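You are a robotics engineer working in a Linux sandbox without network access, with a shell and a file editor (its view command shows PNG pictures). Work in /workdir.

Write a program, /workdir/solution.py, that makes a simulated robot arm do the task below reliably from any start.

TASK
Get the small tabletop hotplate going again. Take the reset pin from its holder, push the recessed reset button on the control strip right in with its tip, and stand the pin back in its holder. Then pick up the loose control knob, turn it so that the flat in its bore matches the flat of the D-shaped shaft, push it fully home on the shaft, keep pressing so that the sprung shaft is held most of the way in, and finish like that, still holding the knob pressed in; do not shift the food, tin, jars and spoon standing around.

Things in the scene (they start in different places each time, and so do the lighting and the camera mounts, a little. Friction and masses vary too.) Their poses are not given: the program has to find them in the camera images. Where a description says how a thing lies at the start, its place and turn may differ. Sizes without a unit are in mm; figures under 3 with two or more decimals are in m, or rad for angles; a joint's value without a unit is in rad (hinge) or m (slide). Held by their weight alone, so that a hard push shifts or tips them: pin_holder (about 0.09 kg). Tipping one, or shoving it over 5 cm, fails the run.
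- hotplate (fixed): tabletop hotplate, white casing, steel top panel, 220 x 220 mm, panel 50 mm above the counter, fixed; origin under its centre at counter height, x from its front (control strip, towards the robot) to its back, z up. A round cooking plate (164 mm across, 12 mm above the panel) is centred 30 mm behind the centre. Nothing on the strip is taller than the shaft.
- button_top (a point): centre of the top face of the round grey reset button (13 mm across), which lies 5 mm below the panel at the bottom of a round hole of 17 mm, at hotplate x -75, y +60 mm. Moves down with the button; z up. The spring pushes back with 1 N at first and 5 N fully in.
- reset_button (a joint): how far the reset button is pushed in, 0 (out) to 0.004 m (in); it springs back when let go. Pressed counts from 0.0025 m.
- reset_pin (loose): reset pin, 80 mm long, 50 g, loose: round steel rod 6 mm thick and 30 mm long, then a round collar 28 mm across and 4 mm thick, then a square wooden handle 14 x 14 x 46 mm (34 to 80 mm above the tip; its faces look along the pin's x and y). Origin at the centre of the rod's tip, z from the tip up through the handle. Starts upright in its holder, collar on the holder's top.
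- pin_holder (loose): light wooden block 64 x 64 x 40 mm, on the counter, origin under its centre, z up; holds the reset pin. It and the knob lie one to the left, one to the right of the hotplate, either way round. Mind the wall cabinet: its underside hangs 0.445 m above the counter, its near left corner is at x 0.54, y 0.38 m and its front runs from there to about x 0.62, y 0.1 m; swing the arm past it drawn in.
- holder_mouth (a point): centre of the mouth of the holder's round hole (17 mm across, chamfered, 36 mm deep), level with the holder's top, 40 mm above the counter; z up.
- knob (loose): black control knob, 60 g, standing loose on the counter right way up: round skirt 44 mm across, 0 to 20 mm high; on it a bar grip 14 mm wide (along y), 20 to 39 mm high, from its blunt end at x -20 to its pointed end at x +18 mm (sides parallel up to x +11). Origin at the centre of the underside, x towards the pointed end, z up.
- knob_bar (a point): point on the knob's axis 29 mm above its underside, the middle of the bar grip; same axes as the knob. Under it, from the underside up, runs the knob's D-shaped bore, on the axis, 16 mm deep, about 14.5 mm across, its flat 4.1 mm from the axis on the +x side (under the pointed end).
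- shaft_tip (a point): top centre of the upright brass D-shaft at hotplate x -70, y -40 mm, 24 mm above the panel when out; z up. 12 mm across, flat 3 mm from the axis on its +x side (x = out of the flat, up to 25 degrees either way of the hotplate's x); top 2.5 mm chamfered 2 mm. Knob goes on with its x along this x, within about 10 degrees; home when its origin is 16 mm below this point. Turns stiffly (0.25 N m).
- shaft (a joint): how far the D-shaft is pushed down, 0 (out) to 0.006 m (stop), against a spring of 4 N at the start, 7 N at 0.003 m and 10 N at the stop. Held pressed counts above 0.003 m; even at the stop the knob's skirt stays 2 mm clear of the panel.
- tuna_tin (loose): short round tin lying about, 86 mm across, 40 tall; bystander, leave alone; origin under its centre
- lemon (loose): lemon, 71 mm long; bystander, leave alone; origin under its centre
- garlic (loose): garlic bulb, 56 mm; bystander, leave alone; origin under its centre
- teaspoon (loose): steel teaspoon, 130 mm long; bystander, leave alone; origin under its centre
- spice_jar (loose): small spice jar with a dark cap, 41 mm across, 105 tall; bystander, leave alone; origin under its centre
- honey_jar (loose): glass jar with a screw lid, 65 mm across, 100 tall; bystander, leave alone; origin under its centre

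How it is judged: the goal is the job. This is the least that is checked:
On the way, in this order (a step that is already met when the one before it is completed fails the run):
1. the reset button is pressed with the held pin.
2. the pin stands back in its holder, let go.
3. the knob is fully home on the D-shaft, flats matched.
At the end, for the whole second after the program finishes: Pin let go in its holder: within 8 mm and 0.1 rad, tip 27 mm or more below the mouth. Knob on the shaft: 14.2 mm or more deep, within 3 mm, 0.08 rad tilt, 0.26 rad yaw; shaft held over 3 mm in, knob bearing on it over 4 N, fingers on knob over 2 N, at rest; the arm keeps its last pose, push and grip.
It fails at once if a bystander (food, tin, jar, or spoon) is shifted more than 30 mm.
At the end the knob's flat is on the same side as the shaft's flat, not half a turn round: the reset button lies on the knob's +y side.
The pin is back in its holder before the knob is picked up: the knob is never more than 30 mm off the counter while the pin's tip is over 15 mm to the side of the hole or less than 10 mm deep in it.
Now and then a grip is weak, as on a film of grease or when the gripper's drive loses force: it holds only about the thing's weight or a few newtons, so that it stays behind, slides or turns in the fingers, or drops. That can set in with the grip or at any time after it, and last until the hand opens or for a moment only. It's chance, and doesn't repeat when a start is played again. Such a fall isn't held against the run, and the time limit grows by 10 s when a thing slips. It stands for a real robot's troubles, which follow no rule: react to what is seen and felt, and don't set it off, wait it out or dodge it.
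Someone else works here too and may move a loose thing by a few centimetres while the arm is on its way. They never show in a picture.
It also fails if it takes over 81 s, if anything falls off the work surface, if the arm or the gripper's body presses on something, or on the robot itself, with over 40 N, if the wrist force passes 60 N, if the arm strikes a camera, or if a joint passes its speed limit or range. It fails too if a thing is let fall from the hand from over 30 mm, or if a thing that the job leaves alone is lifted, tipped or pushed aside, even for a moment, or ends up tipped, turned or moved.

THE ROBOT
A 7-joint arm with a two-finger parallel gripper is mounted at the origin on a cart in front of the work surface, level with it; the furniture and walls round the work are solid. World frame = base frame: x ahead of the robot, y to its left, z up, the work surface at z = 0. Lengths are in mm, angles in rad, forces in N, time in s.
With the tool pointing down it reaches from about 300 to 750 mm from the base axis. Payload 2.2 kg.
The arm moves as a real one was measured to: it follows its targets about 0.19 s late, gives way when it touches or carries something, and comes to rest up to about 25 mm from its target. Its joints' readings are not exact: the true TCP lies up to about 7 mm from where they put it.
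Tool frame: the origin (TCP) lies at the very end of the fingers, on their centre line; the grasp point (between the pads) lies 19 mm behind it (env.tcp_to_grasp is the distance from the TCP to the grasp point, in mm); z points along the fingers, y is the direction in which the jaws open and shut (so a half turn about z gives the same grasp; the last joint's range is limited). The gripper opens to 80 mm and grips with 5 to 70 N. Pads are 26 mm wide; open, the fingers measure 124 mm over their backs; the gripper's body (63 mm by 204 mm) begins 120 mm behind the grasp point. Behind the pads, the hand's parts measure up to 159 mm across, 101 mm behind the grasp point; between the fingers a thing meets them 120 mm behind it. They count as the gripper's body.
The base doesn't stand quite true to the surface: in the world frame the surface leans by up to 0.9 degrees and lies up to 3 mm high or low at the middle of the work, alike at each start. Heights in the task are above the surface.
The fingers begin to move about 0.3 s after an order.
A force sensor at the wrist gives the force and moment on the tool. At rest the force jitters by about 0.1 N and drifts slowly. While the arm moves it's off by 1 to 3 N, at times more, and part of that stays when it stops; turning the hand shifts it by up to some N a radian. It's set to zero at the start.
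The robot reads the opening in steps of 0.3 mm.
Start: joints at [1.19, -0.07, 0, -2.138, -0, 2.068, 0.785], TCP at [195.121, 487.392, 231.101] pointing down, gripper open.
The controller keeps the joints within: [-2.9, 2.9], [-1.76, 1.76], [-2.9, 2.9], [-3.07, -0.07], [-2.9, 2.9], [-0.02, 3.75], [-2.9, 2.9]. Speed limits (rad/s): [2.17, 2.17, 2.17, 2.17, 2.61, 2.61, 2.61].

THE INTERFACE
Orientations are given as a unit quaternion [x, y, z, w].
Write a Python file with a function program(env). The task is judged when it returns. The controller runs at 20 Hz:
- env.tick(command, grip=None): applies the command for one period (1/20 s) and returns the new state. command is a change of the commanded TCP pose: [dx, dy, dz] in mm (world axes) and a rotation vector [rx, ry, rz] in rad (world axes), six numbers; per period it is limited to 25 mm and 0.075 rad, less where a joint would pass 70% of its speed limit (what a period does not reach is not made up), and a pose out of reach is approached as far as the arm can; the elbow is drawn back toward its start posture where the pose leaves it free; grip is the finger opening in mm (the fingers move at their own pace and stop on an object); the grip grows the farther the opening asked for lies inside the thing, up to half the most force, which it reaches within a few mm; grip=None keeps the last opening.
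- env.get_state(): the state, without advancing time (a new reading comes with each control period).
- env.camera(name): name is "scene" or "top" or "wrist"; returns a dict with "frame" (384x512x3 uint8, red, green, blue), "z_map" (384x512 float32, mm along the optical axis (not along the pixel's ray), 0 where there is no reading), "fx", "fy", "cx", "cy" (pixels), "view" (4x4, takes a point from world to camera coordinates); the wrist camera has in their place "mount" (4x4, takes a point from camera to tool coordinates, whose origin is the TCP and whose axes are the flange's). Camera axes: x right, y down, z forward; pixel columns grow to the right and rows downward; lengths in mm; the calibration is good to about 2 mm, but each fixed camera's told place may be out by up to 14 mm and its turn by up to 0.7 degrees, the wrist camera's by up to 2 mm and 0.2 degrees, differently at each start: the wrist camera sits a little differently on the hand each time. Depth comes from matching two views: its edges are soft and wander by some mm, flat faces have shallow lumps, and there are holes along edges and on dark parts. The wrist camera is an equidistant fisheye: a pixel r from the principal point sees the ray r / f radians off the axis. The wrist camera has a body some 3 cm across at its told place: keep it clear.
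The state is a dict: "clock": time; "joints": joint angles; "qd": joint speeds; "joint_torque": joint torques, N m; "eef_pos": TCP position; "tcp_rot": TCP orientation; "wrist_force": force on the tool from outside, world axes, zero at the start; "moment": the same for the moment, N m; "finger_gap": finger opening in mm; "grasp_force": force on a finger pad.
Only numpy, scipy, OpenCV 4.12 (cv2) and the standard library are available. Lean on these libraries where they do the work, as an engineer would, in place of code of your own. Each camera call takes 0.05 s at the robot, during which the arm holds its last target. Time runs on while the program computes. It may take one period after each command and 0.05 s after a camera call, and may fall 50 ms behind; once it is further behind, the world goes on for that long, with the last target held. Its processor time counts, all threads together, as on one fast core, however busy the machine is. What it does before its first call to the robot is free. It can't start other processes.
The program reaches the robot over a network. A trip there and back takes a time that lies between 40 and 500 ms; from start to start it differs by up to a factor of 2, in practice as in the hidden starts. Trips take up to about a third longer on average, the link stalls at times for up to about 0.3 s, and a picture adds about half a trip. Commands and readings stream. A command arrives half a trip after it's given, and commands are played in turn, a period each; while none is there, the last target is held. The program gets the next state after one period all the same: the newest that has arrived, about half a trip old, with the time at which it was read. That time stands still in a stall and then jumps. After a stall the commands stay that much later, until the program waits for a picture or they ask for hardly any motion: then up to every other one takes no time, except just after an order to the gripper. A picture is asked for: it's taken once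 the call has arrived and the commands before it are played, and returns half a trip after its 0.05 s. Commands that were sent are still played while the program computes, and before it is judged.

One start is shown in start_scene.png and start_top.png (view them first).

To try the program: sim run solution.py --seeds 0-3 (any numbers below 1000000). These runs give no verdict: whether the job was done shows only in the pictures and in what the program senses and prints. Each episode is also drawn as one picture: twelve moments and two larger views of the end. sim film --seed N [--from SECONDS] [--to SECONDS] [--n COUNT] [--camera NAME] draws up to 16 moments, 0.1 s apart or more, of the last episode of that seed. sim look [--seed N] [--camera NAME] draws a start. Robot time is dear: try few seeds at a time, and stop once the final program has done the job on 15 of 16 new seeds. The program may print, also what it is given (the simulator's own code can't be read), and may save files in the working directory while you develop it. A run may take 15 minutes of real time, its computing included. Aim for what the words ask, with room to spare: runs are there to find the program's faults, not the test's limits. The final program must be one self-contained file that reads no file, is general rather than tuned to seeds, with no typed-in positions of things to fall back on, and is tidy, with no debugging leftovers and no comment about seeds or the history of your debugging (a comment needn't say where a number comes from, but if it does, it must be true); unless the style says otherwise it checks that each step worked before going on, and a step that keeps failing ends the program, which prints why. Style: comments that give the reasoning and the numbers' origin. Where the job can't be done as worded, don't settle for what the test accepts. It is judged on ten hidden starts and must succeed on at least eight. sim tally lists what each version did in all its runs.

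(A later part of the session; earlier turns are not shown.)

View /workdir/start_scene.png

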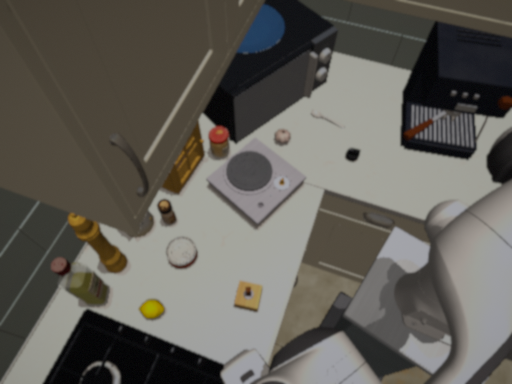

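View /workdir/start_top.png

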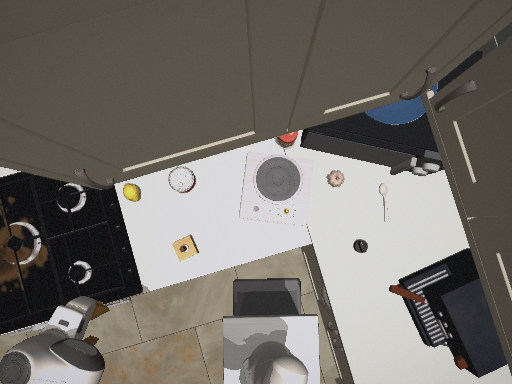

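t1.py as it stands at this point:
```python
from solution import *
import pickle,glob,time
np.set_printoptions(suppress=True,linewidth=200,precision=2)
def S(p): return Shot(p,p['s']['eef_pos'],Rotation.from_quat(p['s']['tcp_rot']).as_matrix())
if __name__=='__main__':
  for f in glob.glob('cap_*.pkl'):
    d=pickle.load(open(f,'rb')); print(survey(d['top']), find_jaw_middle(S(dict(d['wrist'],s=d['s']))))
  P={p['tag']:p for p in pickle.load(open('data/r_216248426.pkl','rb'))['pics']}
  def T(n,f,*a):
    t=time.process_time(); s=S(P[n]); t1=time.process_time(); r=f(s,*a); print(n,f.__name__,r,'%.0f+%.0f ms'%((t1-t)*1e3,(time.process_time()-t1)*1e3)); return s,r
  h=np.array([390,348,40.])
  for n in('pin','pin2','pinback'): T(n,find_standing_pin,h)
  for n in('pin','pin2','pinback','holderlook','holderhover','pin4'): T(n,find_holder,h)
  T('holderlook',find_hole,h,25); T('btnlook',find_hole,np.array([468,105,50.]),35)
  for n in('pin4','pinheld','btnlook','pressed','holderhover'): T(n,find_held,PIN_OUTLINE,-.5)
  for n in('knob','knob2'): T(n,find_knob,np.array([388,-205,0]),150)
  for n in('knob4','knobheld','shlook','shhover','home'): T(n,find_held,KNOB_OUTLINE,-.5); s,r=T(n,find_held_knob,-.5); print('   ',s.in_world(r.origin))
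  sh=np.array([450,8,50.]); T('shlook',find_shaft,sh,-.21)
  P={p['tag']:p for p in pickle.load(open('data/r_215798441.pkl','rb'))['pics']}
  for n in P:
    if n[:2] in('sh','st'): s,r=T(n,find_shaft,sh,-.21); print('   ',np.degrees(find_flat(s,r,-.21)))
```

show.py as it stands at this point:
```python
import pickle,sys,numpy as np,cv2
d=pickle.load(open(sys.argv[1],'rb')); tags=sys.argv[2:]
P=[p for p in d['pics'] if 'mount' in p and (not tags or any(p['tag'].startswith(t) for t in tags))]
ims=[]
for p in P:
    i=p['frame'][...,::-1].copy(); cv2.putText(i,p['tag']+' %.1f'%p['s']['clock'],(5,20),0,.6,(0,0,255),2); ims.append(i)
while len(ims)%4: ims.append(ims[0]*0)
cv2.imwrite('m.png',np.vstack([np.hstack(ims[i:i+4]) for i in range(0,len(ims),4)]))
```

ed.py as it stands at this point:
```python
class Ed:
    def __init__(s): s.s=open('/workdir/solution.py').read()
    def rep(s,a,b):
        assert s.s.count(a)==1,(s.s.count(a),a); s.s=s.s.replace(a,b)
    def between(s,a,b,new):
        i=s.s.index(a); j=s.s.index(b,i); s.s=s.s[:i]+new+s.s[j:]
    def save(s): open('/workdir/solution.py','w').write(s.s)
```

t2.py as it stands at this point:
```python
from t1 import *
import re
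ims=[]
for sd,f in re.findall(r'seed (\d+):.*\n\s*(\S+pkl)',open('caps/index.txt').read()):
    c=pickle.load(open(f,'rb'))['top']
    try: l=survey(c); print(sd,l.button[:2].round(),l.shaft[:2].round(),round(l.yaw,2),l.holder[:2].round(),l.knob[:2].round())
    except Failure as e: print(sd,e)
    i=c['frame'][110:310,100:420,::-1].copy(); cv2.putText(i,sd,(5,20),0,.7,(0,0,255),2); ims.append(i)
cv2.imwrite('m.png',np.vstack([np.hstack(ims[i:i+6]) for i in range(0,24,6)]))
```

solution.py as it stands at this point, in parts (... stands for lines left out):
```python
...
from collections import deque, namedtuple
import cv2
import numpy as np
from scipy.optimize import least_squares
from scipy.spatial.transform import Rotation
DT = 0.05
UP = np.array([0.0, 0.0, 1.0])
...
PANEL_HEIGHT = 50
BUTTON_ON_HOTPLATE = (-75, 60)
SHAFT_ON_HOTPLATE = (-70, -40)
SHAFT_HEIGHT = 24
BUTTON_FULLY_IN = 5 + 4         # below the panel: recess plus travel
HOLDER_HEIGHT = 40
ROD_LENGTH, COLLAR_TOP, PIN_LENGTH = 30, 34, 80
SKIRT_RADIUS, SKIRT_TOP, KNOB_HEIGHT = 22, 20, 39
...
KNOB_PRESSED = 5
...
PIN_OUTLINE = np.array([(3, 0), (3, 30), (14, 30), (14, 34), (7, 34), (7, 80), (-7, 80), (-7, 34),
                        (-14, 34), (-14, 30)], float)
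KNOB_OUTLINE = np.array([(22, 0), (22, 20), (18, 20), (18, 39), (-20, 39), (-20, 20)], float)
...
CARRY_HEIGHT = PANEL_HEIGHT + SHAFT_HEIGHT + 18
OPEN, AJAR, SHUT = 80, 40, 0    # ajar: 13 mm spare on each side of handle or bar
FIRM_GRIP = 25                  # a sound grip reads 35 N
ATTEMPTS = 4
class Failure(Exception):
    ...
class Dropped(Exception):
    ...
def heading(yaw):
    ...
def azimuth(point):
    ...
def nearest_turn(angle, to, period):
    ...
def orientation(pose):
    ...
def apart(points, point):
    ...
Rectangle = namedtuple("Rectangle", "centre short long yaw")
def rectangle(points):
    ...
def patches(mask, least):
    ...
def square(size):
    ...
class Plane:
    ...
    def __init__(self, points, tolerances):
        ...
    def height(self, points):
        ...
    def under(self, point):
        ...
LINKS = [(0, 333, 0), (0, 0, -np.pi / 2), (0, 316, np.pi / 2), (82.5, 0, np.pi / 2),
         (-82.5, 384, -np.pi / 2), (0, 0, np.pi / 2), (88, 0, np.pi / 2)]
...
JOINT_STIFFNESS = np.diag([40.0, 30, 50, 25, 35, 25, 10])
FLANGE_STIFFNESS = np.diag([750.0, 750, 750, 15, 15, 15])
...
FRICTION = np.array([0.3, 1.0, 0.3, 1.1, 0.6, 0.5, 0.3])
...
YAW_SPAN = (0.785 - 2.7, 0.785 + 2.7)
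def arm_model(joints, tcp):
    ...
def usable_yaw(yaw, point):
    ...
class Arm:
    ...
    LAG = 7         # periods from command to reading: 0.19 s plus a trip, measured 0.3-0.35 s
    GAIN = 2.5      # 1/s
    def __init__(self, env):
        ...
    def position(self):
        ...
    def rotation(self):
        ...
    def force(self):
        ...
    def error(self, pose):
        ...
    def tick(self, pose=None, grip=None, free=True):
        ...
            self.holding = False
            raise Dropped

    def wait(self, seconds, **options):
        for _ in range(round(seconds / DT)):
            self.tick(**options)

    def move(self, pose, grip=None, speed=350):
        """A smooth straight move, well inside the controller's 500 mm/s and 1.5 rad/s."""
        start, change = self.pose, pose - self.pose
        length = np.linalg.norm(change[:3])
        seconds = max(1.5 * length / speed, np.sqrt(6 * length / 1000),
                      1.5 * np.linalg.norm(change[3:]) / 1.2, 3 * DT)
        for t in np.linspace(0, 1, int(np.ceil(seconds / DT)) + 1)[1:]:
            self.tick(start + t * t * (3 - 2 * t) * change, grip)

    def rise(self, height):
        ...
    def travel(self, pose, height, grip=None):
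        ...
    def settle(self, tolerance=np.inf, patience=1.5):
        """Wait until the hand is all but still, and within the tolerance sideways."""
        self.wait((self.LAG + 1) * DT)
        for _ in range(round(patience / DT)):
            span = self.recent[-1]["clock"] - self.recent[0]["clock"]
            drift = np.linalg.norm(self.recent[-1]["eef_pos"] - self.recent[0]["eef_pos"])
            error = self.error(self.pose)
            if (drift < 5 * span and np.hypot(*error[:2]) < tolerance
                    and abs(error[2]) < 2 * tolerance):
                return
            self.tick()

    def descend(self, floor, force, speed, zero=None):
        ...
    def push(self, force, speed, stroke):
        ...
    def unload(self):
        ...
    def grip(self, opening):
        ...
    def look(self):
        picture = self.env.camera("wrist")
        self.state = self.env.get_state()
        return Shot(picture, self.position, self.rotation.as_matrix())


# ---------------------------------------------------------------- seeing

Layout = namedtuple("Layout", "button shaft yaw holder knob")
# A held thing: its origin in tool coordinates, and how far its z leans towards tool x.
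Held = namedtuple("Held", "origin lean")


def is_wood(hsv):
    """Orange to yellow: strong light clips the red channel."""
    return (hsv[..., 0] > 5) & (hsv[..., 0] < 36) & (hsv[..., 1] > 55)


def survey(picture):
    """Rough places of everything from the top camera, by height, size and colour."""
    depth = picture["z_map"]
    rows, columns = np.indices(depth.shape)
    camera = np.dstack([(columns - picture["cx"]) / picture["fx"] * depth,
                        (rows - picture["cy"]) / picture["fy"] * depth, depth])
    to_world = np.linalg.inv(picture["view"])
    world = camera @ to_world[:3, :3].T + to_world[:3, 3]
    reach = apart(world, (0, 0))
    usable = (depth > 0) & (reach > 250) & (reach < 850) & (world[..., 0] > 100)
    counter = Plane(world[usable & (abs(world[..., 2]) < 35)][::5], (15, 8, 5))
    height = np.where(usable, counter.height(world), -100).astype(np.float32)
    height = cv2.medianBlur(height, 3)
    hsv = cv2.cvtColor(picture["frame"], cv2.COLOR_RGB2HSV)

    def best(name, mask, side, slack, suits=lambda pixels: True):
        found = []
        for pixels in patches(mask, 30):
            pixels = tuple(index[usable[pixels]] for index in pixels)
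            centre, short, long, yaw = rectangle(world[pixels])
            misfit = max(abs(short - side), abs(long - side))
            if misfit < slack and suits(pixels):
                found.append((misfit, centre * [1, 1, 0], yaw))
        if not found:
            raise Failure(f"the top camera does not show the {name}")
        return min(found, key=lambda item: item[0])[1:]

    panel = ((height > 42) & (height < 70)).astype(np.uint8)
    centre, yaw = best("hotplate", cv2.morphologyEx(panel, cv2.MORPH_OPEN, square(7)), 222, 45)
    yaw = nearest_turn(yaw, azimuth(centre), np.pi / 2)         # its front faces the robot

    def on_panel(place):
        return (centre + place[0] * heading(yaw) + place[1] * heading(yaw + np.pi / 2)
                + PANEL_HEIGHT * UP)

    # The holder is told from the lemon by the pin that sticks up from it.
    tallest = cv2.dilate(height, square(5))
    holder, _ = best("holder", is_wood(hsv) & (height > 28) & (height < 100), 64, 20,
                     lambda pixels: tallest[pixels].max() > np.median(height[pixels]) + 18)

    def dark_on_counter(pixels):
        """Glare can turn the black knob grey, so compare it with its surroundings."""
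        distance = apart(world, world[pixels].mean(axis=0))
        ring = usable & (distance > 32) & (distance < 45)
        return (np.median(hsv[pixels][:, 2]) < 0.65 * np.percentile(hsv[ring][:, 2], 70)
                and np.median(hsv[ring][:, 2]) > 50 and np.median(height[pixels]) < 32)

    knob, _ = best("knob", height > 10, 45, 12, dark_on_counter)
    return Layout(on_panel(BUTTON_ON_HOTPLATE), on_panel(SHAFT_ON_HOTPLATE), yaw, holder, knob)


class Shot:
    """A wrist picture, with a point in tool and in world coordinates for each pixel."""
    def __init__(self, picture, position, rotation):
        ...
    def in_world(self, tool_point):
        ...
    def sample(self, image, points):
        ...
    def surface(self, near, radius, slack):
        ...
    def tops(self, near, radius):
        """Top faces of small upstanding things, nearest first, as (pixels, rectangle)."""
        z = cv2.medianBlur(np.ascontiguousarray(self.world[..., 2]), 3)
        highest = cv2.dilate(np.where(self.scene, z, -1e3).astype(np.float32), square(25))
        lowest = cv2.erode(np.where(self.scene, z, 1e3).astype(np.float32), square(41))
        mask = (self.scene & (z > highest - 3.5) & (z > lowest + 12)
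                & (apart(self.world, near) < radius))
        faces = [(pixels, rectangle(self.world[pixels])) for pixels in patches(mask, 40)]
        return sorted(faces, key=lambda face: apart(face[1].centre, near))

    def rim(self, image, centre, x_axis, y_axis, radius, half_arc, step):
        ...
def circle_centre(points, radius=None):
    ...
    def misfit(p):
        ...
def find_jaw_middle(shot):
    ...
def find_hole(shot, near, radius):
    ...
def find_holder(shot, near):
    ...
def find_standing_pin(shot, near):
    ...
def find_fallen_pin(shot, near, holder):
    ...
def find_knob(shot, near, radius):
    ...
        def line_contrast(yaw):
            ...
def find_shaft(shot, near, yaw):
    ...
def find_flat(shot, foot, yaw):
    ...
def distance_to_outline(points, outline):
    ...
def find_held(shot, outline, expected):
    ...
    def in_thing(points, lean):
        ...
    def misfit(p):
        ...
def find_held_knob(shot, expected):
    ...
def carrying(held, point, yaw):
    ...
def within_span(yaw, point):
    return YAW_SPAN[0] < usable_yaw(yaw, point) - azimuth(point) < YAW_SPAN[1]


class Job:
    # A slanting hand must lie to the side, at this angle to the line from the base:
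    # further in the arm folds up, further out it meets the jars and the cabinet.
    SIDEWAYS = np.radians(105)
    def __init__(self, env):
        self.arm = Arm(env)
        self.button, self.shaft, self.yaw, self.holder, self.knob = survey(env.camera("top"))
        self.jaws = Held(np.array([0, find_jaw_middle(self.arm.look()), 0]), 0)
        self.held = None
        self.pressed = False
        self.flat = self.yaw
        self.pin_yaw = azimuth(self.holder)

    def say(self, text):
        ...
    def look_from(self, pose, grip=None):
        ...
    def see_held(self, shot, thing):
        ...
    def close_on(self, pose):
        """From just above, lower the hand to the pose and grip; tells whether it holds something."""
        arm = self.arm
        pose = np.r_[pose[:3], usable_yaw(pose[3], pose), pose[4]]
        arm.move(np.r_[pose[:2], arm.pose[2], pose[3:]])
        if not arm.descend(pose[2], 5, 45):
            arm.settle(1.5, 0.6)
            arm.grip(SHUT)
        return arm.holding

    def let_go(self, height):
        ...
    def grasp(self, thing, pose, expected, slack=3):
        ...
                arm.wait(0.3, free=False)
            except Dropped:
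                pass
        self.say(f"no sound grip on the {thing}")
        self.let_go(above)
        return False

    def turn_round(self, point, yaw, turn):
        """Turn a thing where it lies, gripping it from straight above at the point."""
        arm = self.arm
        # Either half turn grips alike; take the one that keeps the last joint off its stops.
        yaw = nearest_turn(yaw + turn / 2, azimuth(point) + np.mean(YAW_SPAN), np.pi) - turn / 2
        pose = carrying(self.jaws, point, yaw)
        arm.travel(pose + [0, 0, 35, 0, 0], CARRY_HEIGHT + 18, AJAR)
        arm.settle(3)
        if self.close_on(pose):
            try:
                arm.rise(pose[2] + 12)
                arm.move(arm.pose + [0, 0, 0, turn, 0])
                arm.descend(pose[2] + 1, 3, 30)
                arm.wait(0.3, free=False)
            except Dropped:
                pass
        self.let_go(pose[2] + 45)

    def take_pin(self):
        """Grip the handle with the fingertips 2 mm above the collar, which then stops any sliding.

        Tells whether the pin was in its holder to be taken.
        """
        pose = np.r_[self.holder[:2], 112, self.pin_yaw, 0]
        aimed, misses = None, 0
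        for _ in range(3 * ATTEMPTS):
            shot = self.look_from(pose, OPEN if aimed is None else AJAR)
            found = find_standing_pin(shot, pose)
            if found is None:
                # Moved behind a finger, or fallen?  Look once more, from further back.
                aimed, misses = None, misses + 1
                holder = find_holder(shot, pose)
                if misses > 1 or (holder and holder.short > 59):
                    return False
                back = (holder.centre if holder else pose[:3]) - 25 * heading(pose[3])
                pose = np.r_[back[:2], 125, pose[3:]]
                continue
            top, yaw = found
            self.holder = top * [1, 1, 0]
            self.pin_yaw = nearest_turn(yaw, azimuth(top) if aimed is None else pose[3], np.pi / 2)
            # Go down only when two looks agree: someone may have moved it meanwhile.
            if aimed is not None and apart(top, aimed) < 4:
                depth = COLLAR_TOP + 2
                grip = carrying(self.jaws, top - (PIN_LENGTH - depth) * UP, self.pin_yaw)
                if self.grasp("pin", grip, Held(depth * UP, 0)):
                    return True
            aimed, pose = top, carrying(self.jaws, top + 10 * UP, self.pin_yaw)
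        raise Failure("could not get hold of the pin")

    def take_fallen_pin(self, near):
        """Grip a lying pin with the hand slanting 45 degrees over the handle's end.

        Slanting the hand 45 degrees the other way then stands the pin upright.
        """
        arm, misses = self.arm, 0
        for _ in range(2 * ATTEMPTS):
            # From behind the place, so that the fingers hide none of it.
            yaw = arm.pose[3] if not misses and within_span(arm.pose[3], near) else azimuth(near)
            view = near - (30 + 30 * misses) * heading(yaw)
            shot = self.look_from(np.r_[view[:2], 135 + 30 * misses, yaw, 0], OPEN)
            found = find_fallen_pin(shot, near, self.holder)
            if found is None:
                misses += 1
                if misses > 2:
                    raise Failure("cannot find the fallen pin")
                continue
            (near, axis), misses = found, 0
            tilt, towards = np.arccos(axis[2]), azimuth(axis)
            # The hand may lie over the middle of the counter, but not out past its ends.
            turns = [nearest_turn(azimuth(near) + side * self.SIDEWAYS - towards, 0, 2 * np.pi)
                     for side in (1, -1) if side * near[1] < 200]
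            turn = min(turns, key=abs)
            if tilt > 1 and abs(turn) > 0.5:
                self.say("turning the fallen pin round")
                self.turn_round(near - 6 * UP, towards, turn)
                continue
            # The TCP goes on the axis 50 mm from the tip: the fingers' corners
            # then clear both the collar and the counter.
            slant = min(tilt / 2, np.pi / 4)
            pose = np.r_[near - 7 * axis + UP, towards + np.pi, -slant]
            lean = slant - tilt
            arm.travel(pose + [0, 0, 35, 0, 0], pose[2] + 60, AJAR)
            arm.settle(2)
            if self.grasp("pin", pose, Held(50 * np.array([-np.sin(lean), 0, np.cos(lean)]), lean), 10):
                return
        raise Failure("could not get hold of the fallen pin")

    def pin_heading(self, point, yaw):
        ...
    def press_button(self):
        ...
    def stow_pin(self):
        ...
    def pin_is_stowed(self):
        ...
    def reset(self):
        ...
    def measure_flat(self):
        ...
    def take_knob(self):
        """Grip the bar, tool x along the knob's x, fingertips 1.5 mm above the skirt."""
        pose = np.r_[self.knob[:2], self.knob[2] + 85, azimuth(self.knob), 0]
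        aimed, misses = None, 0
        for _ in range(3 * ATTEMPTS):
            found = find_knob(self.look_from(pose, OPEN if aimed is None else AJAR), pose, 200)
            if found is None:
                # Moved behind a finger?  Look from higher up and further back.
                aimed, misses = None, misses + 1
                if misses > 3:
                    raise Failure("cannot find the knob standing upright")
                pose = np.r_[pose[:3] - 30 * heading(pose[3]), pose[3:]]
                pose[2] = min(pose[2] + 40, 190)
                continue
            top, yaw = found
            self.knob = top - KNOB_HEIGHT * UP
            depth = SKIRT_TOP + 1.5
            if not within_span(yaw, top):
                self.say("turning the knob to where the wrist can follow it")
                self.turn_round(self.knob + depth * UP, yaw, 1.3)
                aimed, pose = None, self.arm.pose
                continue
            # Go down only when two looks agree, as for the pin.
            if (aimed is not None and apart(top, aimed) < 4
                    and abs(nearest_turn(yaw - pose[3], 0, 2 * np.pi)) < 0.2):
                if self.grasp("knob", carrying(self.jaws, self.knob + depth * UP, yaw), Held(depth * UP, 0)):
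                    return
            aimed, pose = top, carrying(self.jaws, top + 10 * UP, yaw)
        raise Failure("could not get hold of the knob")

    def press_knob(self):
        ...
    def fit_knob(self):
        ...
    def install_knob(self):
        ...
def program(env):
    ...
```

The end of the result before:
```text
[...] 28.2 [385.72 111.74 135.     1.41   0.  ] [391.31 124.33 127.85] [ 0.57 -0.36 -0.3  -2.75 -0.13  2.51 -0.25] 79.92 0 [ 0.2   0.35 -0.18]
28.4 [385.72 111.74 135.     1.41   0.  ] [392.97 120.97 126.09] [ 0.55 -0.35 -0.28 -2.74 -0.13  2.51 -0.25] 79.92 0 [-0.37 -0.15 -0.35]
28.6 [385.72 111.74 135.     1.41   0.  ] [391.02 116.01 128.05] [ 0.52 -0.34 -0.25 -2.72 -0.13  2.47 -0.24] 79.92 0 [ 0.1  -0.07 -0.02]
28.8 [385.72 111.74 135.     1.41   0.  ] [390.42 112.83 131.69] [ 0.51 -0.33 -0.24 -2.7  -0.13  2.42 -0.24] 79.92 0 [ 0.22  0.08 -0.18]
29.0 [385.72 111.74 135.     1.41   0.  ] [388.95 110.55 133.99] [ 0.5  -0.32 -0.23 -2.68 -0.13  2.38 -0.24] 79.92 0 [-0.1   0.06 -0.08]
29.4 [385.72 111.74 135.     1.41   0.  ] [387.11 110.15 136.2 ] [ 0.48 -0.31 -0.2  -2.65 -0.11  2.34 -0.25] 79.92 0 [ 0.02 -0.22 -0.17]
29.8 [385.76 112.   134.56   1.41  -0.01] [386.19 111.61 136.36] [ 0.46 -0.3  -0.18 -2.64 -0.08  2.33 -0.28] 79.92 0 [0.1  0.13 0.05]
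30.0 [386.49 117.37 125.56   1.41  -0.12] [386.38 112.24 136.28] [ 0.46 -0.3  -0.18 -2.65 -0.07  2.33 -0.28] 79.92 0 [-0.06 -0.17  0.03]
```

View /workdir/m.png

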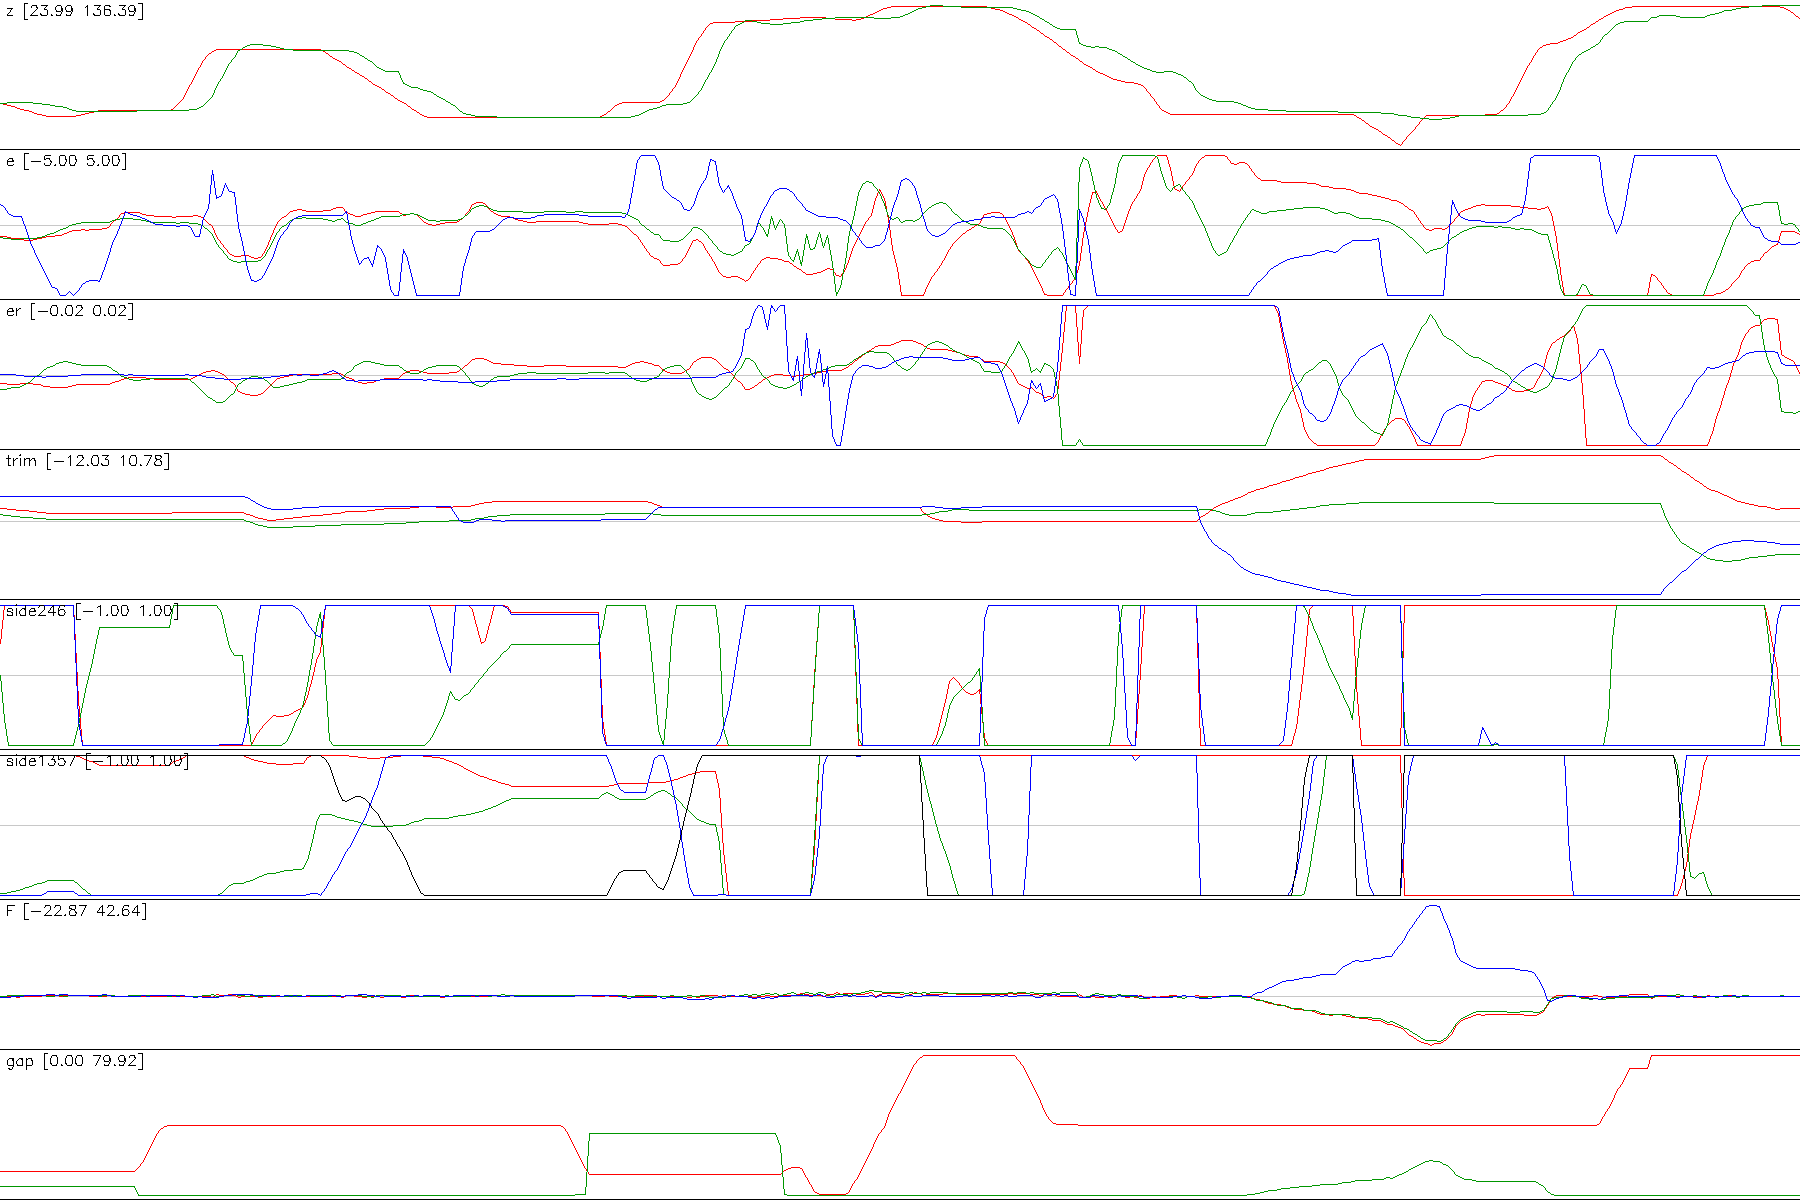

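```bash
cd /workdir; cat > a5.py <<'E'
import re,pickle,numpy as np,solution as S
src=open('solution.py').read().replace("            if misfit < slack and suits(pixels):","            if name=='knob' and misfit<25 and 330<centre[0]<520 and abs(centre[1])<400: print('   ',round(short),round(long),suits(pixels),np.median(height[pixels]).round(),np.median(hsv[pixels][:,2]))\n            if misfit < slack and suits(pixels):")
g={};exec(src,g)
for sd,f in re.findall(r'seed (\d+):.*\n\s*(\S+pkl)',open('caps/index.txt').read()):
    print(sd,end='')
    try: g['survey'](pickle.load(open(f,'rb'))['top'])
    except Exception as e: print(e)
E
python3 a5.py
```

```text
6    37 38 True 20.0 72.0
7    40 45 True 22.0 49.0
8    39 45 True 20.0 73.0
9    37 43 True 21.0 54.0
10    41 41 True 21.0 76.0
11    36 42 True 22.0 41.0
12    40 43 True 21.0 68.0
13    40 44 True 24.0 82.0
14    33 39 True 21.0 50.0
the top camera does not show the knob
15    38 39 True 21.0 91.0
16    39 40 True 23.0 56.0
17    40 43 True 22.0 70.5
18    38 41 True 21.0 51.0
19    41 42 True 22.0 77.0
20    33 41 True 19.0 32.0
21    37 44 True 20.0 89.0
22    37 45 True 22.0 65.0
23    39 42 True 25.0 36.0
24    40 43 True 24.0 94.0
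25    43 47 True 22.0 70.0
26    41 44 True 24.0 75.0
27    43 45 True 23.0 45.0
28    42 43 True 22.0 56.0
29    42 43 True 20.0 48.5
```

```bash
cd /workdir; sed -i 's/height > 10, 45, 12, dark_on_counter/height > 10, 41, 15, dark_on_counter/' solution.py; python3 t2.py | grep -c "does not"; cat solution.py wrap.py > x.py; sim run x.py --seeds 8,14,15,20,21,22,23,25 | grep -v "drawn" | sed 's/(forces smoothed over 0.04 s; joint_speed as a share of its limit)//'
```

```text
0
seed 8: ran (51.08 s, 0.17 s of it while the program computed)
  peaks : {'wrist_N': 17.21, 'joint_speed': 0.44}; upsets: ['knob was moved 16 mm at 15.3 s']
  printed:
          held 4 True [-0.2 -0.7 35.9] -0.025 35.0
     10.4 s  pin in hand
          held 5 True [ 0.1 -0.7 36. ] -0.028 35.0
          held 6 True [-0.6 -0.7 35.9] -0.019 35.0
     18.8 s  pin tip 9.8 mm below the panel with 11.2 N
          held 7 True [-0.5 -0.7 35.9] -0.021 35.0
          held 8 True [ 0.4 -0.7 36. ] -0.032 35.0
     26.7 s  pin tip 30.1 mm deep in the holder
     29.2 s  pin stands in its holder
          flat 13.2      flat 12.9      flat 9.9      flat 11.8      flat 10.7 32.3 s  flat at 6 degrees to the hotplate
          held 17 True [-2.2 -0.7 21.9] -0.032 35.0
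     40.7 s  knob in hand
          held 18 True [-2.2 -0.8 21.9] -0.028 35.0
          held 19 True [-2.7 -0.8 21.7] -0.007 35.0
     49.6 s  knob 4.0 mm above the panel with 16.9 N
     49.6 s  done: holding the knob pressed in
    q [-0.63 -0.78 -0.65 -2.9  -0.38  2.07  0.41] [ 1.19  0.31  0.33 -2.14  0.11  2.56  1.61]
    /workdir/data/r_218679331.pkl
seed 14: ran (48.37 s, 0.06 s of it while the program computed)
  peaks : {'wrist_N': 16.14, 'joint_speed': 0.35}
  printed:
          held 4 True [ 0.6  0.3 36.3] -0.034 35.0
      9.8 s  pin in hand
          held 5 True [ 0.7  0.3 36.4] -0.036 35.0
          held 6 True [-0.5  0.3 36.3] -0.016 35.0
     16.8 s  pin tip 9.8 mm below the panel with 11.1 N
          held 7 True [ 0.1  0.3 36.2] -0.026 35.0
          held 8 True [ 0.7  0.3 36.5] -0.037 35.0
     24.9 s  pin tip 30.6 mm deep in the holder
     27.2 s  pin stands in its holder
          flat 12.7      flat 11.7      flat 15.1      flat 12.3      flat 15.5 30.2 s  flat at 4 degrees to the hotplate
          held 17 True [-2.8  0.4 21.8] -0.022 35.0
     38.3 s  knob in hand
          held 18 True [-2.8  0.3 21.8] -0.025 35.0
          held 19 True [-3.1  0.3 21.6] -0.017 35.0
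     47.0 s  knob 4.0 mm above the panel with 16.0 N
     47.0 s  done: holding the knob pressed in
    q [-0.51 -0.69 -0.57 -2.87 -0.33  2.07  0.53] [ 1.19  0.23  0.32 -2.14  0.08  2.6   1.01]
    /workdir/data/r_218647099.pkl
seed 15: ran (52.58 s, 0.07 s of it while the program computed)
  peaks : {'wrist_N': 14.8, 'joint_speed': 0.45}
  printed:
          held 4 True [-0.2 -1.8 34.7] -0.021 35.0
     10.7 s  pin in hand
          held 5 True [ 0.1 -1.8 34.7] -0.027 35.0
          held 6 True [-0.2 -1.8 34.6] -0.018 35.0
     18.4 s  pin tip 9.9 mm below the panel with 11.6 N
          held 7 True [-0.3 -1.8 34.6] -0.02 35.0
          held 8 True [ 1.  -1.8 34.7] -0.04 35.0
     27.1 s  pin tip 30.6 mm deep in the holder
     30.0 s  pin stands in its holder
          flat -25.5      flat -27.1      flat -24.9      flat -26.7      flat -25.6 33.2 s  flat at -15 degrees to the hotplate
          held 17 True [-1.8 -2.1 20.7] -0.014 35.0
     42.4 s  knob in hand
          held 18 True [-1.9 -2.2 20.8] -0.026 35.0
          held 19 True [-2.2 -2.  20.6] -0.014 35.0
     51.2 s  knob 3.8 mm above the panel with 15.0 N
     51.2 s  done: holding the knob pressed in
    q [-0.42 -0.63 -0.52 -2.84 -0.28  2.07  0.17] [ 1.19  0.15  0.34 -2.14  0.06  2.65  1.87]
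    /workdir/data/r_218688774.pkl
seed 20: ran (50.56 s, 0.06 s of it while the program computed)
  peaks : {'wrist_N': 13.98, 'joint_speed': 0.54}; upsets: ['knob was moved 26 mm at 1.4 s']
  printed:
          held 4 True [ 1.1  0.  36.2] -0.033 35.0
     10.4 s  pin in hand
          held 5 True [ 1.1  0.  36.2] -0.034 35.0
          held 6 True [ 0.1  0.  35.9] -0.021 35.0
     17.4 s  pin tip 9.7 mm below the panel with 10.9 N
          held 7 True [ 0.7  0.  36.1] -0.028 35.0
          held 8 True [ 1.7  0.  36.2] -0.045 35.0
     24.8 s  pin tip 30.6 mm deep in the holder
     27.3 s  pin stands in its holder
          flat 3.1      flat -0.0      flat 1.3      flat -1.7      flat -2.1 30.7 s  flat at -11 degrees to the hotplate
          held 17 True [-1.7 -0.3 21.4] -0.007 35.0
     39.2 s  knob in hand
          held 18 True [-1.8 -0.3 21.2] -0.003 35.0
          held 19 True [-1.9 -0.2 21.1] 0.002 35.0
     49.2 s  knob 3.8 mm above the panel with 13.7 N
     49.2 s  done: holding the knob pressed in
    q [-0.53 -0.75 -0.61 -2.9  -0.36  2.07  0.6 ] [ 1.19  0.24  0.34 -2.14  0.05  2.6   2.27]
    /workdir/data/r_218655330.pkl
seed 21: ran (51.15 s, 0.05 s of it while the program computed)
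  peaks : {'wrist_N': 14.31, 'joint_speed': 0.46}
  printed:
          held 4 True [-1.1  0.1 36.2] -0.022 35.0
     11.3 s  pin in hand
          held 5 True [-1.6  0.1 36.2] -0.013 7.5
          held 6 True [-9.4  0.1 32.1] 0.13 7.5
     19.5 s  pin tip 9.6 mm below the panel with 8.3 N
          held 7 True [-6.8  0.1 35.5] 0.064 7.5
          held 8 True [-5.1  0.1 33.9] 0.021 7.3
     27.1 s  pin tip 30.7 mm deep in the holder
     29.4 s  pin stands in its holder
          flat -21.6      flat -22.6      flat -20.4      flat -22.4      flat -17.4 32.3 s  flat at -12 degrees to the hotplate
          held 17 True [-1.3 -0.2 20.8] -0.01 35.0
     41.0 s  knob in hand
          held 18 True [-1.4 -0.3 20.9] -0.016 35.0
          held 19 True [-1.8 -0.4 20.5] 0.004 35.0
     49.8 s  knob 3.8 mm above the panel with 14.5 N
     49.8 s  done: holding the knob pressed in
    q [-0.59 -0.59 -0.56 -2.77 -0.25  2.07 -0.  ] [ 1.19  0.42  0.32 -2.01  0.18  2.54  2.36]
    WEAK 11.9 26.9167 290
    /workdir/data/r_218908165.pkl
seed 22: ran (48.74 s, 0.05 s of it while the program computed)
  peaks : {'wrist_N': 17.09, 'joint_speed': 0.64}
  printed:
          held 4 True [-0.1  0.2 35.5] -0.017 35.5
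      9.1 s  pin in hand
          held 5 True [-0.6  0.2 35.4] -0.009 21.7
          held 6 True [-10.3   0.2  33.2] 0.162 21.7
     16.3 s  pin tip 9.6 mm below the panel with 9.9 N
          held 7 True [-7.8  0.2 35.5] 0.1 21.7
          held 8 True [-6.3  0.2 35.1] 0.069 21.5
     23.9 s  pin tip 30.2 mm deep in the holder
     26.7 s  pin stands in its holder
          flat -18.7      flat -19.6      flat -19.8      flat -22.9      flat -20.2 30.3 s  flat at -13 degrees to the hotplate
          held 17 True [-2.3  0.5 21.6] -0.018 35.0
     38.4 s  knob in hand
          held 18 True [-2.4  0.7 21.8] -0.014 35.0
          held 19 True [-2.9  0.7 21.4] 0.007 35.3
     47.3 s  knob 3.8 mm above the panel with 17.0 N
     47.3 s  done: holding the knob pressed in
    q [-0.48 -0.07 -0.32 -2.46 -0.19  2.07 -0.58] [ 1.19  0.25  0.25 -2.14  0.04  2.64  1.72]
    WEAK 11.2167 23.5083 229
    /workdir/data/r_218922833.pkl
seed 23: ran (59.53 s, 0.07 s of it while the program computed)
  peaks : {'wrist_N': 14.49, 'joint_speed': 0.45}; upsets: ['knob was moved 27 mm at 39.5 s']
  printed:
          held 4 True [ 1.3  0.2 35.7] -0.027 35.0
      7.5 s  pin in hand
          held 5 True [ 0.7  0.2 35.7] -0.02 35.0
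          held 6 True [ 0.1  0.2 35.6] -0.009 35.0
     14.0 s  pin tip 10.0 mm below the panel with 11.9 N
          held 7 True [ 0.   0.2 35.5] -0.009 35.0
          held 8 True [ 0.8  0.2 35.6] -0.019 35.0
     20.7 s  pin tip 30.3 mm deep in the holder
          held 12 True [-0.7  0.2 36.4] -0.016 35.0
     29.7 s  pin in hand
          held 13 True [-0.4  0.2 36.6] -0.02 35.0
          held 14 True [ 0.4  0.2 36.6] -0.032 35.0
     35.3 s  pin tip 30.2 mm deep in the holder
     37.9 s  pin stands in its holder
          flat -7.8      flat -3.7      flat -9.4      flat -6.4      flat -2.3 42.5 s  flat at 3 degrees to the hotplate
          held 23 True [-3.7  0.3 22.2] -0.026 35.0
     49.7 s  knob in hand
          held 24 True [-3.7  0.2 22.4] -0.034 35.0
          held 25 True [-4.   0.3 22.3] -0.02 35.0
     58.1 s  knob 3.9 mm above the panel with 15.1 N
     58.1 s  done: holding the knob pressed in
    q [-0.39 -0.14 -0.27 -2.55 -0.04  2.07 -0.02] [ 1.19  0.19  0.23 -2.14  0.03  2.61  1.59]
    /workdir/data/r_218954649.pkl
seed 25: ran (47.35 s)
  peaks : {'wrist_N': 14.88, 'joint_speed': 0.43}
  printed:
          held 4 True [ 0.6 -1.4 36.4] -0.024 35.0
      8.2 s  pin in hand
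          held 5 True [ 0.5 -1.4 36.3] -0.023 35.0
          held 6 True [ 0.  -1.4 36.1] -0.014 35.0
     15.5 s  pin tip 9.9 mm below the panel with 11.2 N
          held 7 True [-0.  -1.4 36.1] -0.014 35.0
          held 8 True [ 1.4 -1.4 36.2] -0.036 35.0
     22.4 s  pin tip 30.9 mm deep in the holder
     25.2 s  pin stands in its holder
          flat 4.7      flat 9.5      flat 8.3      flat 9.1      flat 8.7 28.9 s  flat at 10 degrees to the hotplate
          held 17 True [-2.9 -1.2 22.2] -0.022 35.0
     37.3 s  knob in hand
          held 18 True [-3.  -1.2 22.2] -0.022 35.0
          held 19 True [-3.3 -1.4 22. ] -0.011 35.0
     46.0 s  knob 3.8 mm above the panel with 14.9 N
     46.0 s  done: holding the knob pressed in
    q [-0.57 -0.23 -0.29 -2.6  -0.07  2.07 -0.32] [ 1.19  0.3   0.18 -2.14  0.06  2.6   0.88]
    /workdir/data/r_218902705.pkl
8 run
```

```bash
cd /workdir; python3 -c "
from t1 import *
d=pickle.load(open('data/r_218954649.pkl','rb'))
for i in (2,3,9,10,11,15):
    s=S(d['pics'][i]); h=np.array([384,289,0.]); print(i,s.position,find_standing_pin(s,h),find_holder(s,h),[t[1] for t in s.tops(h,60)])
"; python3 show.py data/r_218954649.pkl 9 10 15 24
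```

View /workdir/m.png

```text
2 [382.68 287.01 109.46] (array([382.39, 299.82,  92.97]), np.float64(1.4620294989246978)) Rectangle(centre=array([382.95, 300.25,  43.26]), short=64.00456237792969, long=64.30774688720703, yaw=np.float64(3.0005994460007637)) [Rectangle(centre=array([382.39, 299.82,  92.97]), short=13.678213119506836, long=13.739689826965332, yaw=np.float64(1.4620294989246978)), Rectangle(centre=array([382.97, 300.26,  43.37]), short=63.182735443115234, long=64.90562438964844, yaw=np.float64(2.9840950377772155)), Rectangle(centre=array([349.95, 275.83,  42.31]), short=5.584013938903809, long=10.090950965881348, yaw=np.float64(2.26133395716524))]
3 [381.23 299.12 102.63] (array([382.13, 298.99,  92.58]), np.float64(1.4441185421714244)) Rectangle(centre=array([382.72, 300.78,  42.85]), short=64.23014068603516, long=64.67346954345703, yaw=np.float64(2.970404392403391)) [Rectangle(centre=array([382.13, 298.99,  92.58]), short=13.311692237854004, long=13.488107681274414, yaw=np.float64(1.4441185421714244)), Rectangle(centre=array([382.07, 300.04,  42.92]), short=62.498165130615234, long=65.09729766845703, yaw=np.float64(2.9980393492448707))]
9 [383.3  300.58 111.44] None Rectangle(centre=array([381.53, 300.33,  41.91]), short=62.632564544677734, long=64.73617553710938, yaw=np.float64(3.0093552538746717)) [Rectangle(centre=array([381.2 , 300.36,  41.94]), short=62.723201751708984, long=65.41523742675781, yaw=np.float64(3.011739448840565)), Rectangle(centre=array([375.39, 301.78,  91.75]), short=11.980195045471191, long=27.492101669311523, yaw=np.float64(3.0177905503113887))]
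10 [383.07 300.58 111.54] (array([382.78, 301.59,  92.85]), np.float64(3.0150545517654956)) Rectangle(centre=array([382.3 , 300.51,  43.02]), short=63.6121940612793, long=65.03875732421875, yaw=np.float64(3.004430802703006)) [Rectangle(centre=array([382.43, 300.37,  43.06]), short=63.42631149291992, long=64.79183197021484, yaw=np.float64(3.002467254031291)), Rectangle(centre=array([382.78, 301.59,  92.85]), short=11.982619285583496, long=13.609342575073242, yaw=np.float64(3.0150545517654956))]
11 [381.18 300.78 104.26] (array([384.81, 300.77,  92.5 ]), np.float64(1.4442228049281012)) Rectangle(centre=array([384.13, 299.63,  42.79]), short=62.94064712524414, long=64.306640625, yaw=np.float64(1.4287804653472767)) [Rectangle(centre=array([384.15, 299.47,  42.79]), short=63.059967041015625, long=63.84061813354492, yaw=np.float64(1.4324154139191259)), Rectangle(centre=array([384.81, 300.77,  92.5 ]), short=12.215653419494629, long=12.93984603881836, yaw=np.float64(1.4442228049281012))]
15 [383.87 299.68 111.52] (array([384.38, 299.65,  92.53]), np.float64(3.0907241462404076)) Rectangle(centre=array([383.51, 298.77,  42.81]), short=63.09626770019531, long=64.9546890258789, yaw=np.float64(1.4279402380233566)) [Rectangle(centre=array([383.6 , 299.26,  42.82]), short=63.10689163208008, long=63.99029541015625, yaw=np.float64(1.4266632522806637)), Rectangle(centre=array([384.38, 299.65,  92.53]), short=12.928898811340332, long=12.94710636138916, yaw=np.float64(3.0907241462404076))]
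```

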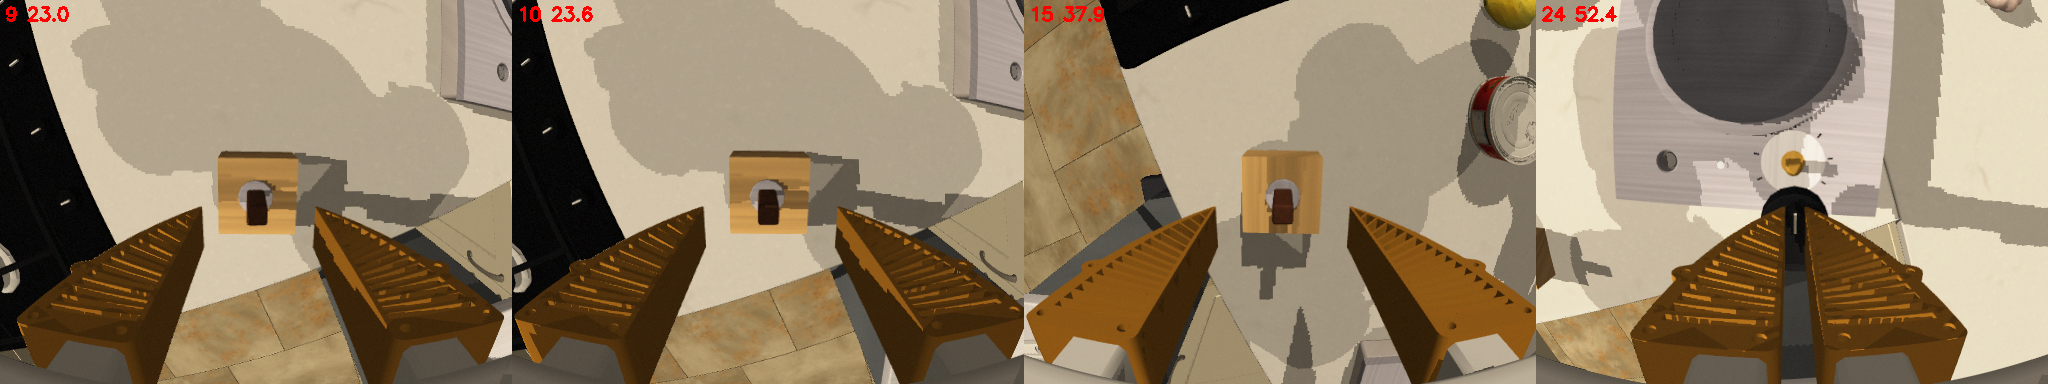

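```bash
cd /workdir; python3 - <<'E'
from ed import Ed
e=Ed()
e.rep('''        mask = (self.scene & (z > highest - 3.5) & (z > lowest + 12)
                & (apart(self.world, near) < radius))''','''        mask = (self.scene & (z > highest - 3.5) & (z > lowest + 12)
                & (abs(self.world[..., 2] - z) < 3) & (apart(self.world, near) < radius))''')
e.rep('''        seconds = max(1.5 * length / speed, np.sqrt(6 * length / 1000),
                      1.5 * np.linalg.norm(change[3:]) / 1.2, 3 * DT)''','''        # The profile peaks at 1.5 times its mean speed.  Slanting the hand sideways
        # swings the elbow about twice as far, hence the lower rate for pitch.
        seconds = max(1.5 * length / 350, np.sqrt(6 * length / 1000), 3 * DT,
                      1.5 * np.hypot(change[3] / 1.2, change[4] / 0.7))''')
e.rep("def move(self, pose, grip=None, speed=350):","def move(self, pose, grip=None):")
e.rep('''"""A smooth straight move, well inside the controller's 500 mm/s and 1.5 rad/s."""''','''"""A smooth straight move at up to 350 mm/s, 1 m/s2 and 1.2 rad/s, inside the controller's limits."""''')
e.rep('''and abs(error[2]) < 2 * tolerance):''','''and abs(error[2]) < 2 * tolerance and np.linalg.norm(error[3:]) < 0.02 * tolerance):''')
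e.rep('"button shaft yaw holder knob"','"button shaft yaw holder knob terrain"')
e.rep('''    return Layout(on_panel(BUTTON_ON_HOTPLATE), on_panel(SHAFT_ON_HOTPLATE), yaw, holder, knob)
''','''    return Layout(on_panel(BUTTON_ON_HOTPLATE), on_panel(SHAFT_ON_HOTPLATE), yaw, holder, knob,
                  Terrain(world[usable], height[usable]))
''')
e.rep('''def survey(picture):''','''class Terrain:
    """Heights above the counter on a 5 mm grid, for finding room to work in."""

    CELL, SIZE = 5, 360         # centred on the base

    def __init__(self, points, heights):
        grid = np.full((self.SIZE, self.SIZE), -1000, np.float32)
        np.maximum.at(grid, self.cells(points), heights)
        grid = cv2.morphologyEx(grid, cv2.MORPH_CLOSE, square(3))
        # Everything grows by 15 mm, for the top camera's error.
        self.highest, self.lowest = cv2.dilate(grid, square(7)), cv2.erode(grid, square(7))

    def cells(self, points):
        cells = np.round(points[:, :2] / self.CELL).astype(int) + self.SIZE // 2
        return tuple(np.clip(cells, 0, self.SIZE - 1).T)

    def has_room(self, spot, towards, level):
        """Can a pin lie here, handle towards that heading, and a hand slant 45 degrees over it?"""
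        along, across = np.mgrid[-50:171:10, -110:111:10].reshape(2, -1)
        cells = self.cells(spot + np.outer(along, heading(towards))
                           + np.outer(across, heading(towards + np.pi / 2)))
        highest, lowest = self.highest[cells] - level, self.lowest[cells] - level
        bed = (along <= 30) & (abs(across) <= 20)
        # The fingers widen from 25 mm a side to the body's 102, and their
        # underside starts 9 mm below the TCP.
        hand = (along >= 0) & (abs(across) <= 30 + 0.6 * along)
        return (highest[bed].max() < 9 and lowest[bed].min() > -9
                and np.all(highest[hand] < np.maximum(along[hand] - 15, 9)))


def survey(picture):''')
e.rep("self.button, self.shaft, self.yaw, self.holder, self.knob = survey(env.camera(\"top\"))","(self.button, self.shaft, self.yaw, self.holder, self.knob,\n         self.terrain) = survey(env.camera(\"top\"))")
e.rep("if not arm.descend(pose[2], 5, 45):","# Slanted, the arm is about twice as stiff, so it must come down more slowly.\n        if not arm.descend(pose[2], 5, 30 if pose[4] else 45):")
e.between("    def turn_round","    def take_pin",'''    def shift(self, point, yaw, turn, place, lift):
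        """Grip a thing from straight above, lift it, turn it and set it down at the place."""
        arm = self.arm
        # Either half turn grips alike; take the one that keeps the last joint off its stops.
        yaw = nearest_turn(yaw + turn / 2, azimuth(point) + np.mean(YAW_SPAN), np.pi) - turn / 2
        pose, goal = carrying(self.jaws, point, yaw), carrying(self.jaws, place, yaw + turn)
        arm.travel(pose + [0, 0, 25 + lift / 2, 0, 0], CARRY_HEIGHT + 18, AJAR)
        arm.settle(3)
        if self.close_on(pose):
            try:
                arm.rise(max(pose[2], goal[2]) + lift)
                arm.move(np.r_[goal[:2], arm.pose[2], goal[3:]])
                arm.wait(0.3)
                arm.descend(goal[2] + 1, 4, 50)
                arm.wait(0.3, free=False)
            except Dropped:
                pass
        self.let_go(arm.position[2] + 45)

''')
e.between("            tilt, towards =","            # The TCP goes on the axis",'''            tilt, towards = np.arccos(axis[2]), azimuth(axis)
            sideways = min(abs(nearest_turn(heading - towards, 0, 2 * np.pi))
                           for heading in self.slant_headings(near)) < 0.4
            # The handle's middle is 10 mm above what the pin lies on.
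            if tilt > 1 and not (sideways and (laid_out or self.terrain.has_room(near, towards, near[2] - 10))):
                self.say("laying the fallen pin out where the hand has room")
                spot, new = self.clear_spot(near, towards)
                # The fingertips stay 3 mm off the counter; the pin is carried over the
                # cooking plate's height unless it only has to move a little.
                turn = nearest_turn(new - towards, 0, 2 * np.pi)
                self.shift(near - 6 * UP, towards, turn, spot + 8 * UP, 25 if near[2] > 30 else 65)
                near, laid_out = spot, True
                continue
'''.replace("heading - towards","side - towards").replace("for heading in","for side in").replace('''                # The fingertips stay 3 mm off the counter; the pin is carried over the
                # cooking plate's height unless it only has to move a little.
''','''                # The fingertips stay 4 mm off the counter, and lift the pin over the hotplate.
'''))
e.rep("arm, misses = self.arm, 0\n","arm, misses, laid_out = self.arm, 0, False\n")
e.rep('''    def take_fallen_pin''','''    def slant_headings(self, point):
        """The ways the hand may slant: over the middle of the counter, not out past its ends."""
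        return [azimuth(point) + side * self.SIDEWAYS for side in (1, -1) if side * point[1] < 300]

    def clear_spot(self, near, towards):
        """The place and heading on the bare counter to which a lying pin is soonest brought."""
        spots = [radius * heading(angle) for radius in range(400, 521, 20)
                 for angle in np.arange(-0.8, 0.9, 0.04)]
        # One radian of turn takes about as long as 250 mm of travel.
        choices = [(apart(spot, near) + 250 * abs(nearest_turn(side - towards, 0, 2 * np.pi)), spot, side)
                   for spot in spots for side in self.slant_headings(spot)]
        for _, spot, side in sorted(choices, key=lambda choice: choice[0]):
            if self.terrain.has_room(spot, side, 0):
                return spot, side
        raise Failure("no room to pick up the fallen pin")

    def take_fallen_pin''')
e.rep('''            arm.travel(pose + [0, 0, 35, 0, 0], pose[2] + 60, AJAR)
            arm.settle(2)''','''            arm.travel(pose + [0, 0, 55, 0, 0], pose[2] + 55, AJAR)
            arm.settle(2, 2.5)''')
e.rep("self.turn_round(self.knob + depth * UP, yaw, 1.3)","self.shift(self.knob + depth * UP, yaw, 1.3, self.knob + depth * UP, 12)")
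e.rep("np.radians(105)","np.radians(100)")
e.save()
E
cat > t3.py <<'E'
from t1 import *
import re
for sd,f in re.findall(r'seed (\d+):.*\n\s*(\S+pkl)',open('caps/index.txt').read()):
    l=survey(pickle.load(open(f,'rb'))['top']); j=Job.__new__(Job); j.terrain=l.terrain
    t=time.time()
    try: sp,d=j.clear_spot((l.holder+l.button)/2,0); print(sd,l.holder,l.knob,sp,round(d,2),round(time.time()-t,2))
    except Failure as x: print(sd,x)
E
python3 t3.py
```

```text
6 [ 462.86 -315.9     0.  ] [459.91 302.26   0.  ] [ 434.28 -204.45    0.  ] 1.31 0.02
7 [401.81 344.05   0.  ] [ 453.04 -336.35    0.  ] [342.13 276.67   0.  ] -1.07 0.03
8 [ 380.31 -313.47    0.  ] [441.81 273.47   0.  ] [ 436.65 -144.7     0.  ] 1.43 0.02
9 [ 405.01 -304.52    0.  ] [478.09 334.77   0.  ] [ 442.11 -186.92    0.  ] 1.35 0.02
10 [431.52 217.54   0.  ] [ 440.71 -188.53    0.  ] [360.87 316.5    0.  ] -1.03 0.04
11 [ 389.88 -214.19    0.  ] [396.8  254.54   0.  ] [ 478.95 -202.5     0.  ] 1.35 0.04
12 [413.08 325.87   0.  ] [ 407.67 -192.33    0.  ] [368.42 155.77   0.  ] 2.15 0.07
13 [452.95 360.     0.  ] [ 419.22 -234.03    0.  ] [416.55 238.5    0.  ] -1.23 0.02
14 [ 384.29 -221.16    0.  ] [427.36 266.81   0.  ] [ 474.62 -157.28    0.  ] 1.43 0.03
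15 [ 402.54 -189.59    0.  ] [368.09 289.01   0.  ] [ 300.72 -263.75    0.  ] 1.03 0.06
16 [364.77 299.2    0.  ] [ 393.1  -291.71    0.  ] [416.19 195.93   0.  ] -1.31 0.02
17 [ 437.93 -263.59    0.  ] [431.03 353.67   0.  ] [ 338.9  -212.47    0.  ] 1.19 0.04
18 [ 360.64 -336.44    0.  ] [435.01 276.64   0.  ] [ 442.09 -127.12    0.  ] 1.47 0.01
19 [ 453.91 -282.16    0.  ] [404.65 308.65   0.  ] [473.87 -76.47   0.  ] 1.59 0.02
20 [ 374.6  -254.22    0.  ] [400.21 300.59   0.  ] [ 467.95 -176.14    0.  ] 1.39 0.03
21 [ 474.88 -315.58    0.  ] [492.15 346.02   0.  ] [ 467.95 -176.14    0.  ] 1.39 0.02
22 [405.39 323.23   0.  ] [ 441.55 -254.25    0.  ] [364.48 208.69   0.  ] -1.23 0.03
23 [383.84 289.35   0.  ] [ 415.26 -229.23    0.  ] [423.69 179.13   0.  ] -1.35 0.01
24 [388.09 252.48   0.  ] [ 447.65 -206.64    0.  ] [320.38 357.43   0.  ] -0.91 0.04
25 [374.49 211.19   0.  ] [ 431.51 -307.16    0.  ] [461.31 132.65   0.  ] -1.47 0.02
26 [394.92 338.08   0.  ] [ 476.68 -284.27    0.  ] [408.02 212.42   0.  ] -1.27 0.01
27 [455.54 332.     0.  ] [ 397.2  -315.49    0.  ] [452.38 212.97   0.  ] -1.31 0.01
28 [325.1  305.68   0.  ] [ 432.55 -245.62    0.  ] [354.8  184.71   0.  ] -1.27 0.02
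29 [393.73 238.23   0.  ] [ 383.39 -302.38    0.  ] [334.42 344.33   0.  ] -0.95 0.04
```

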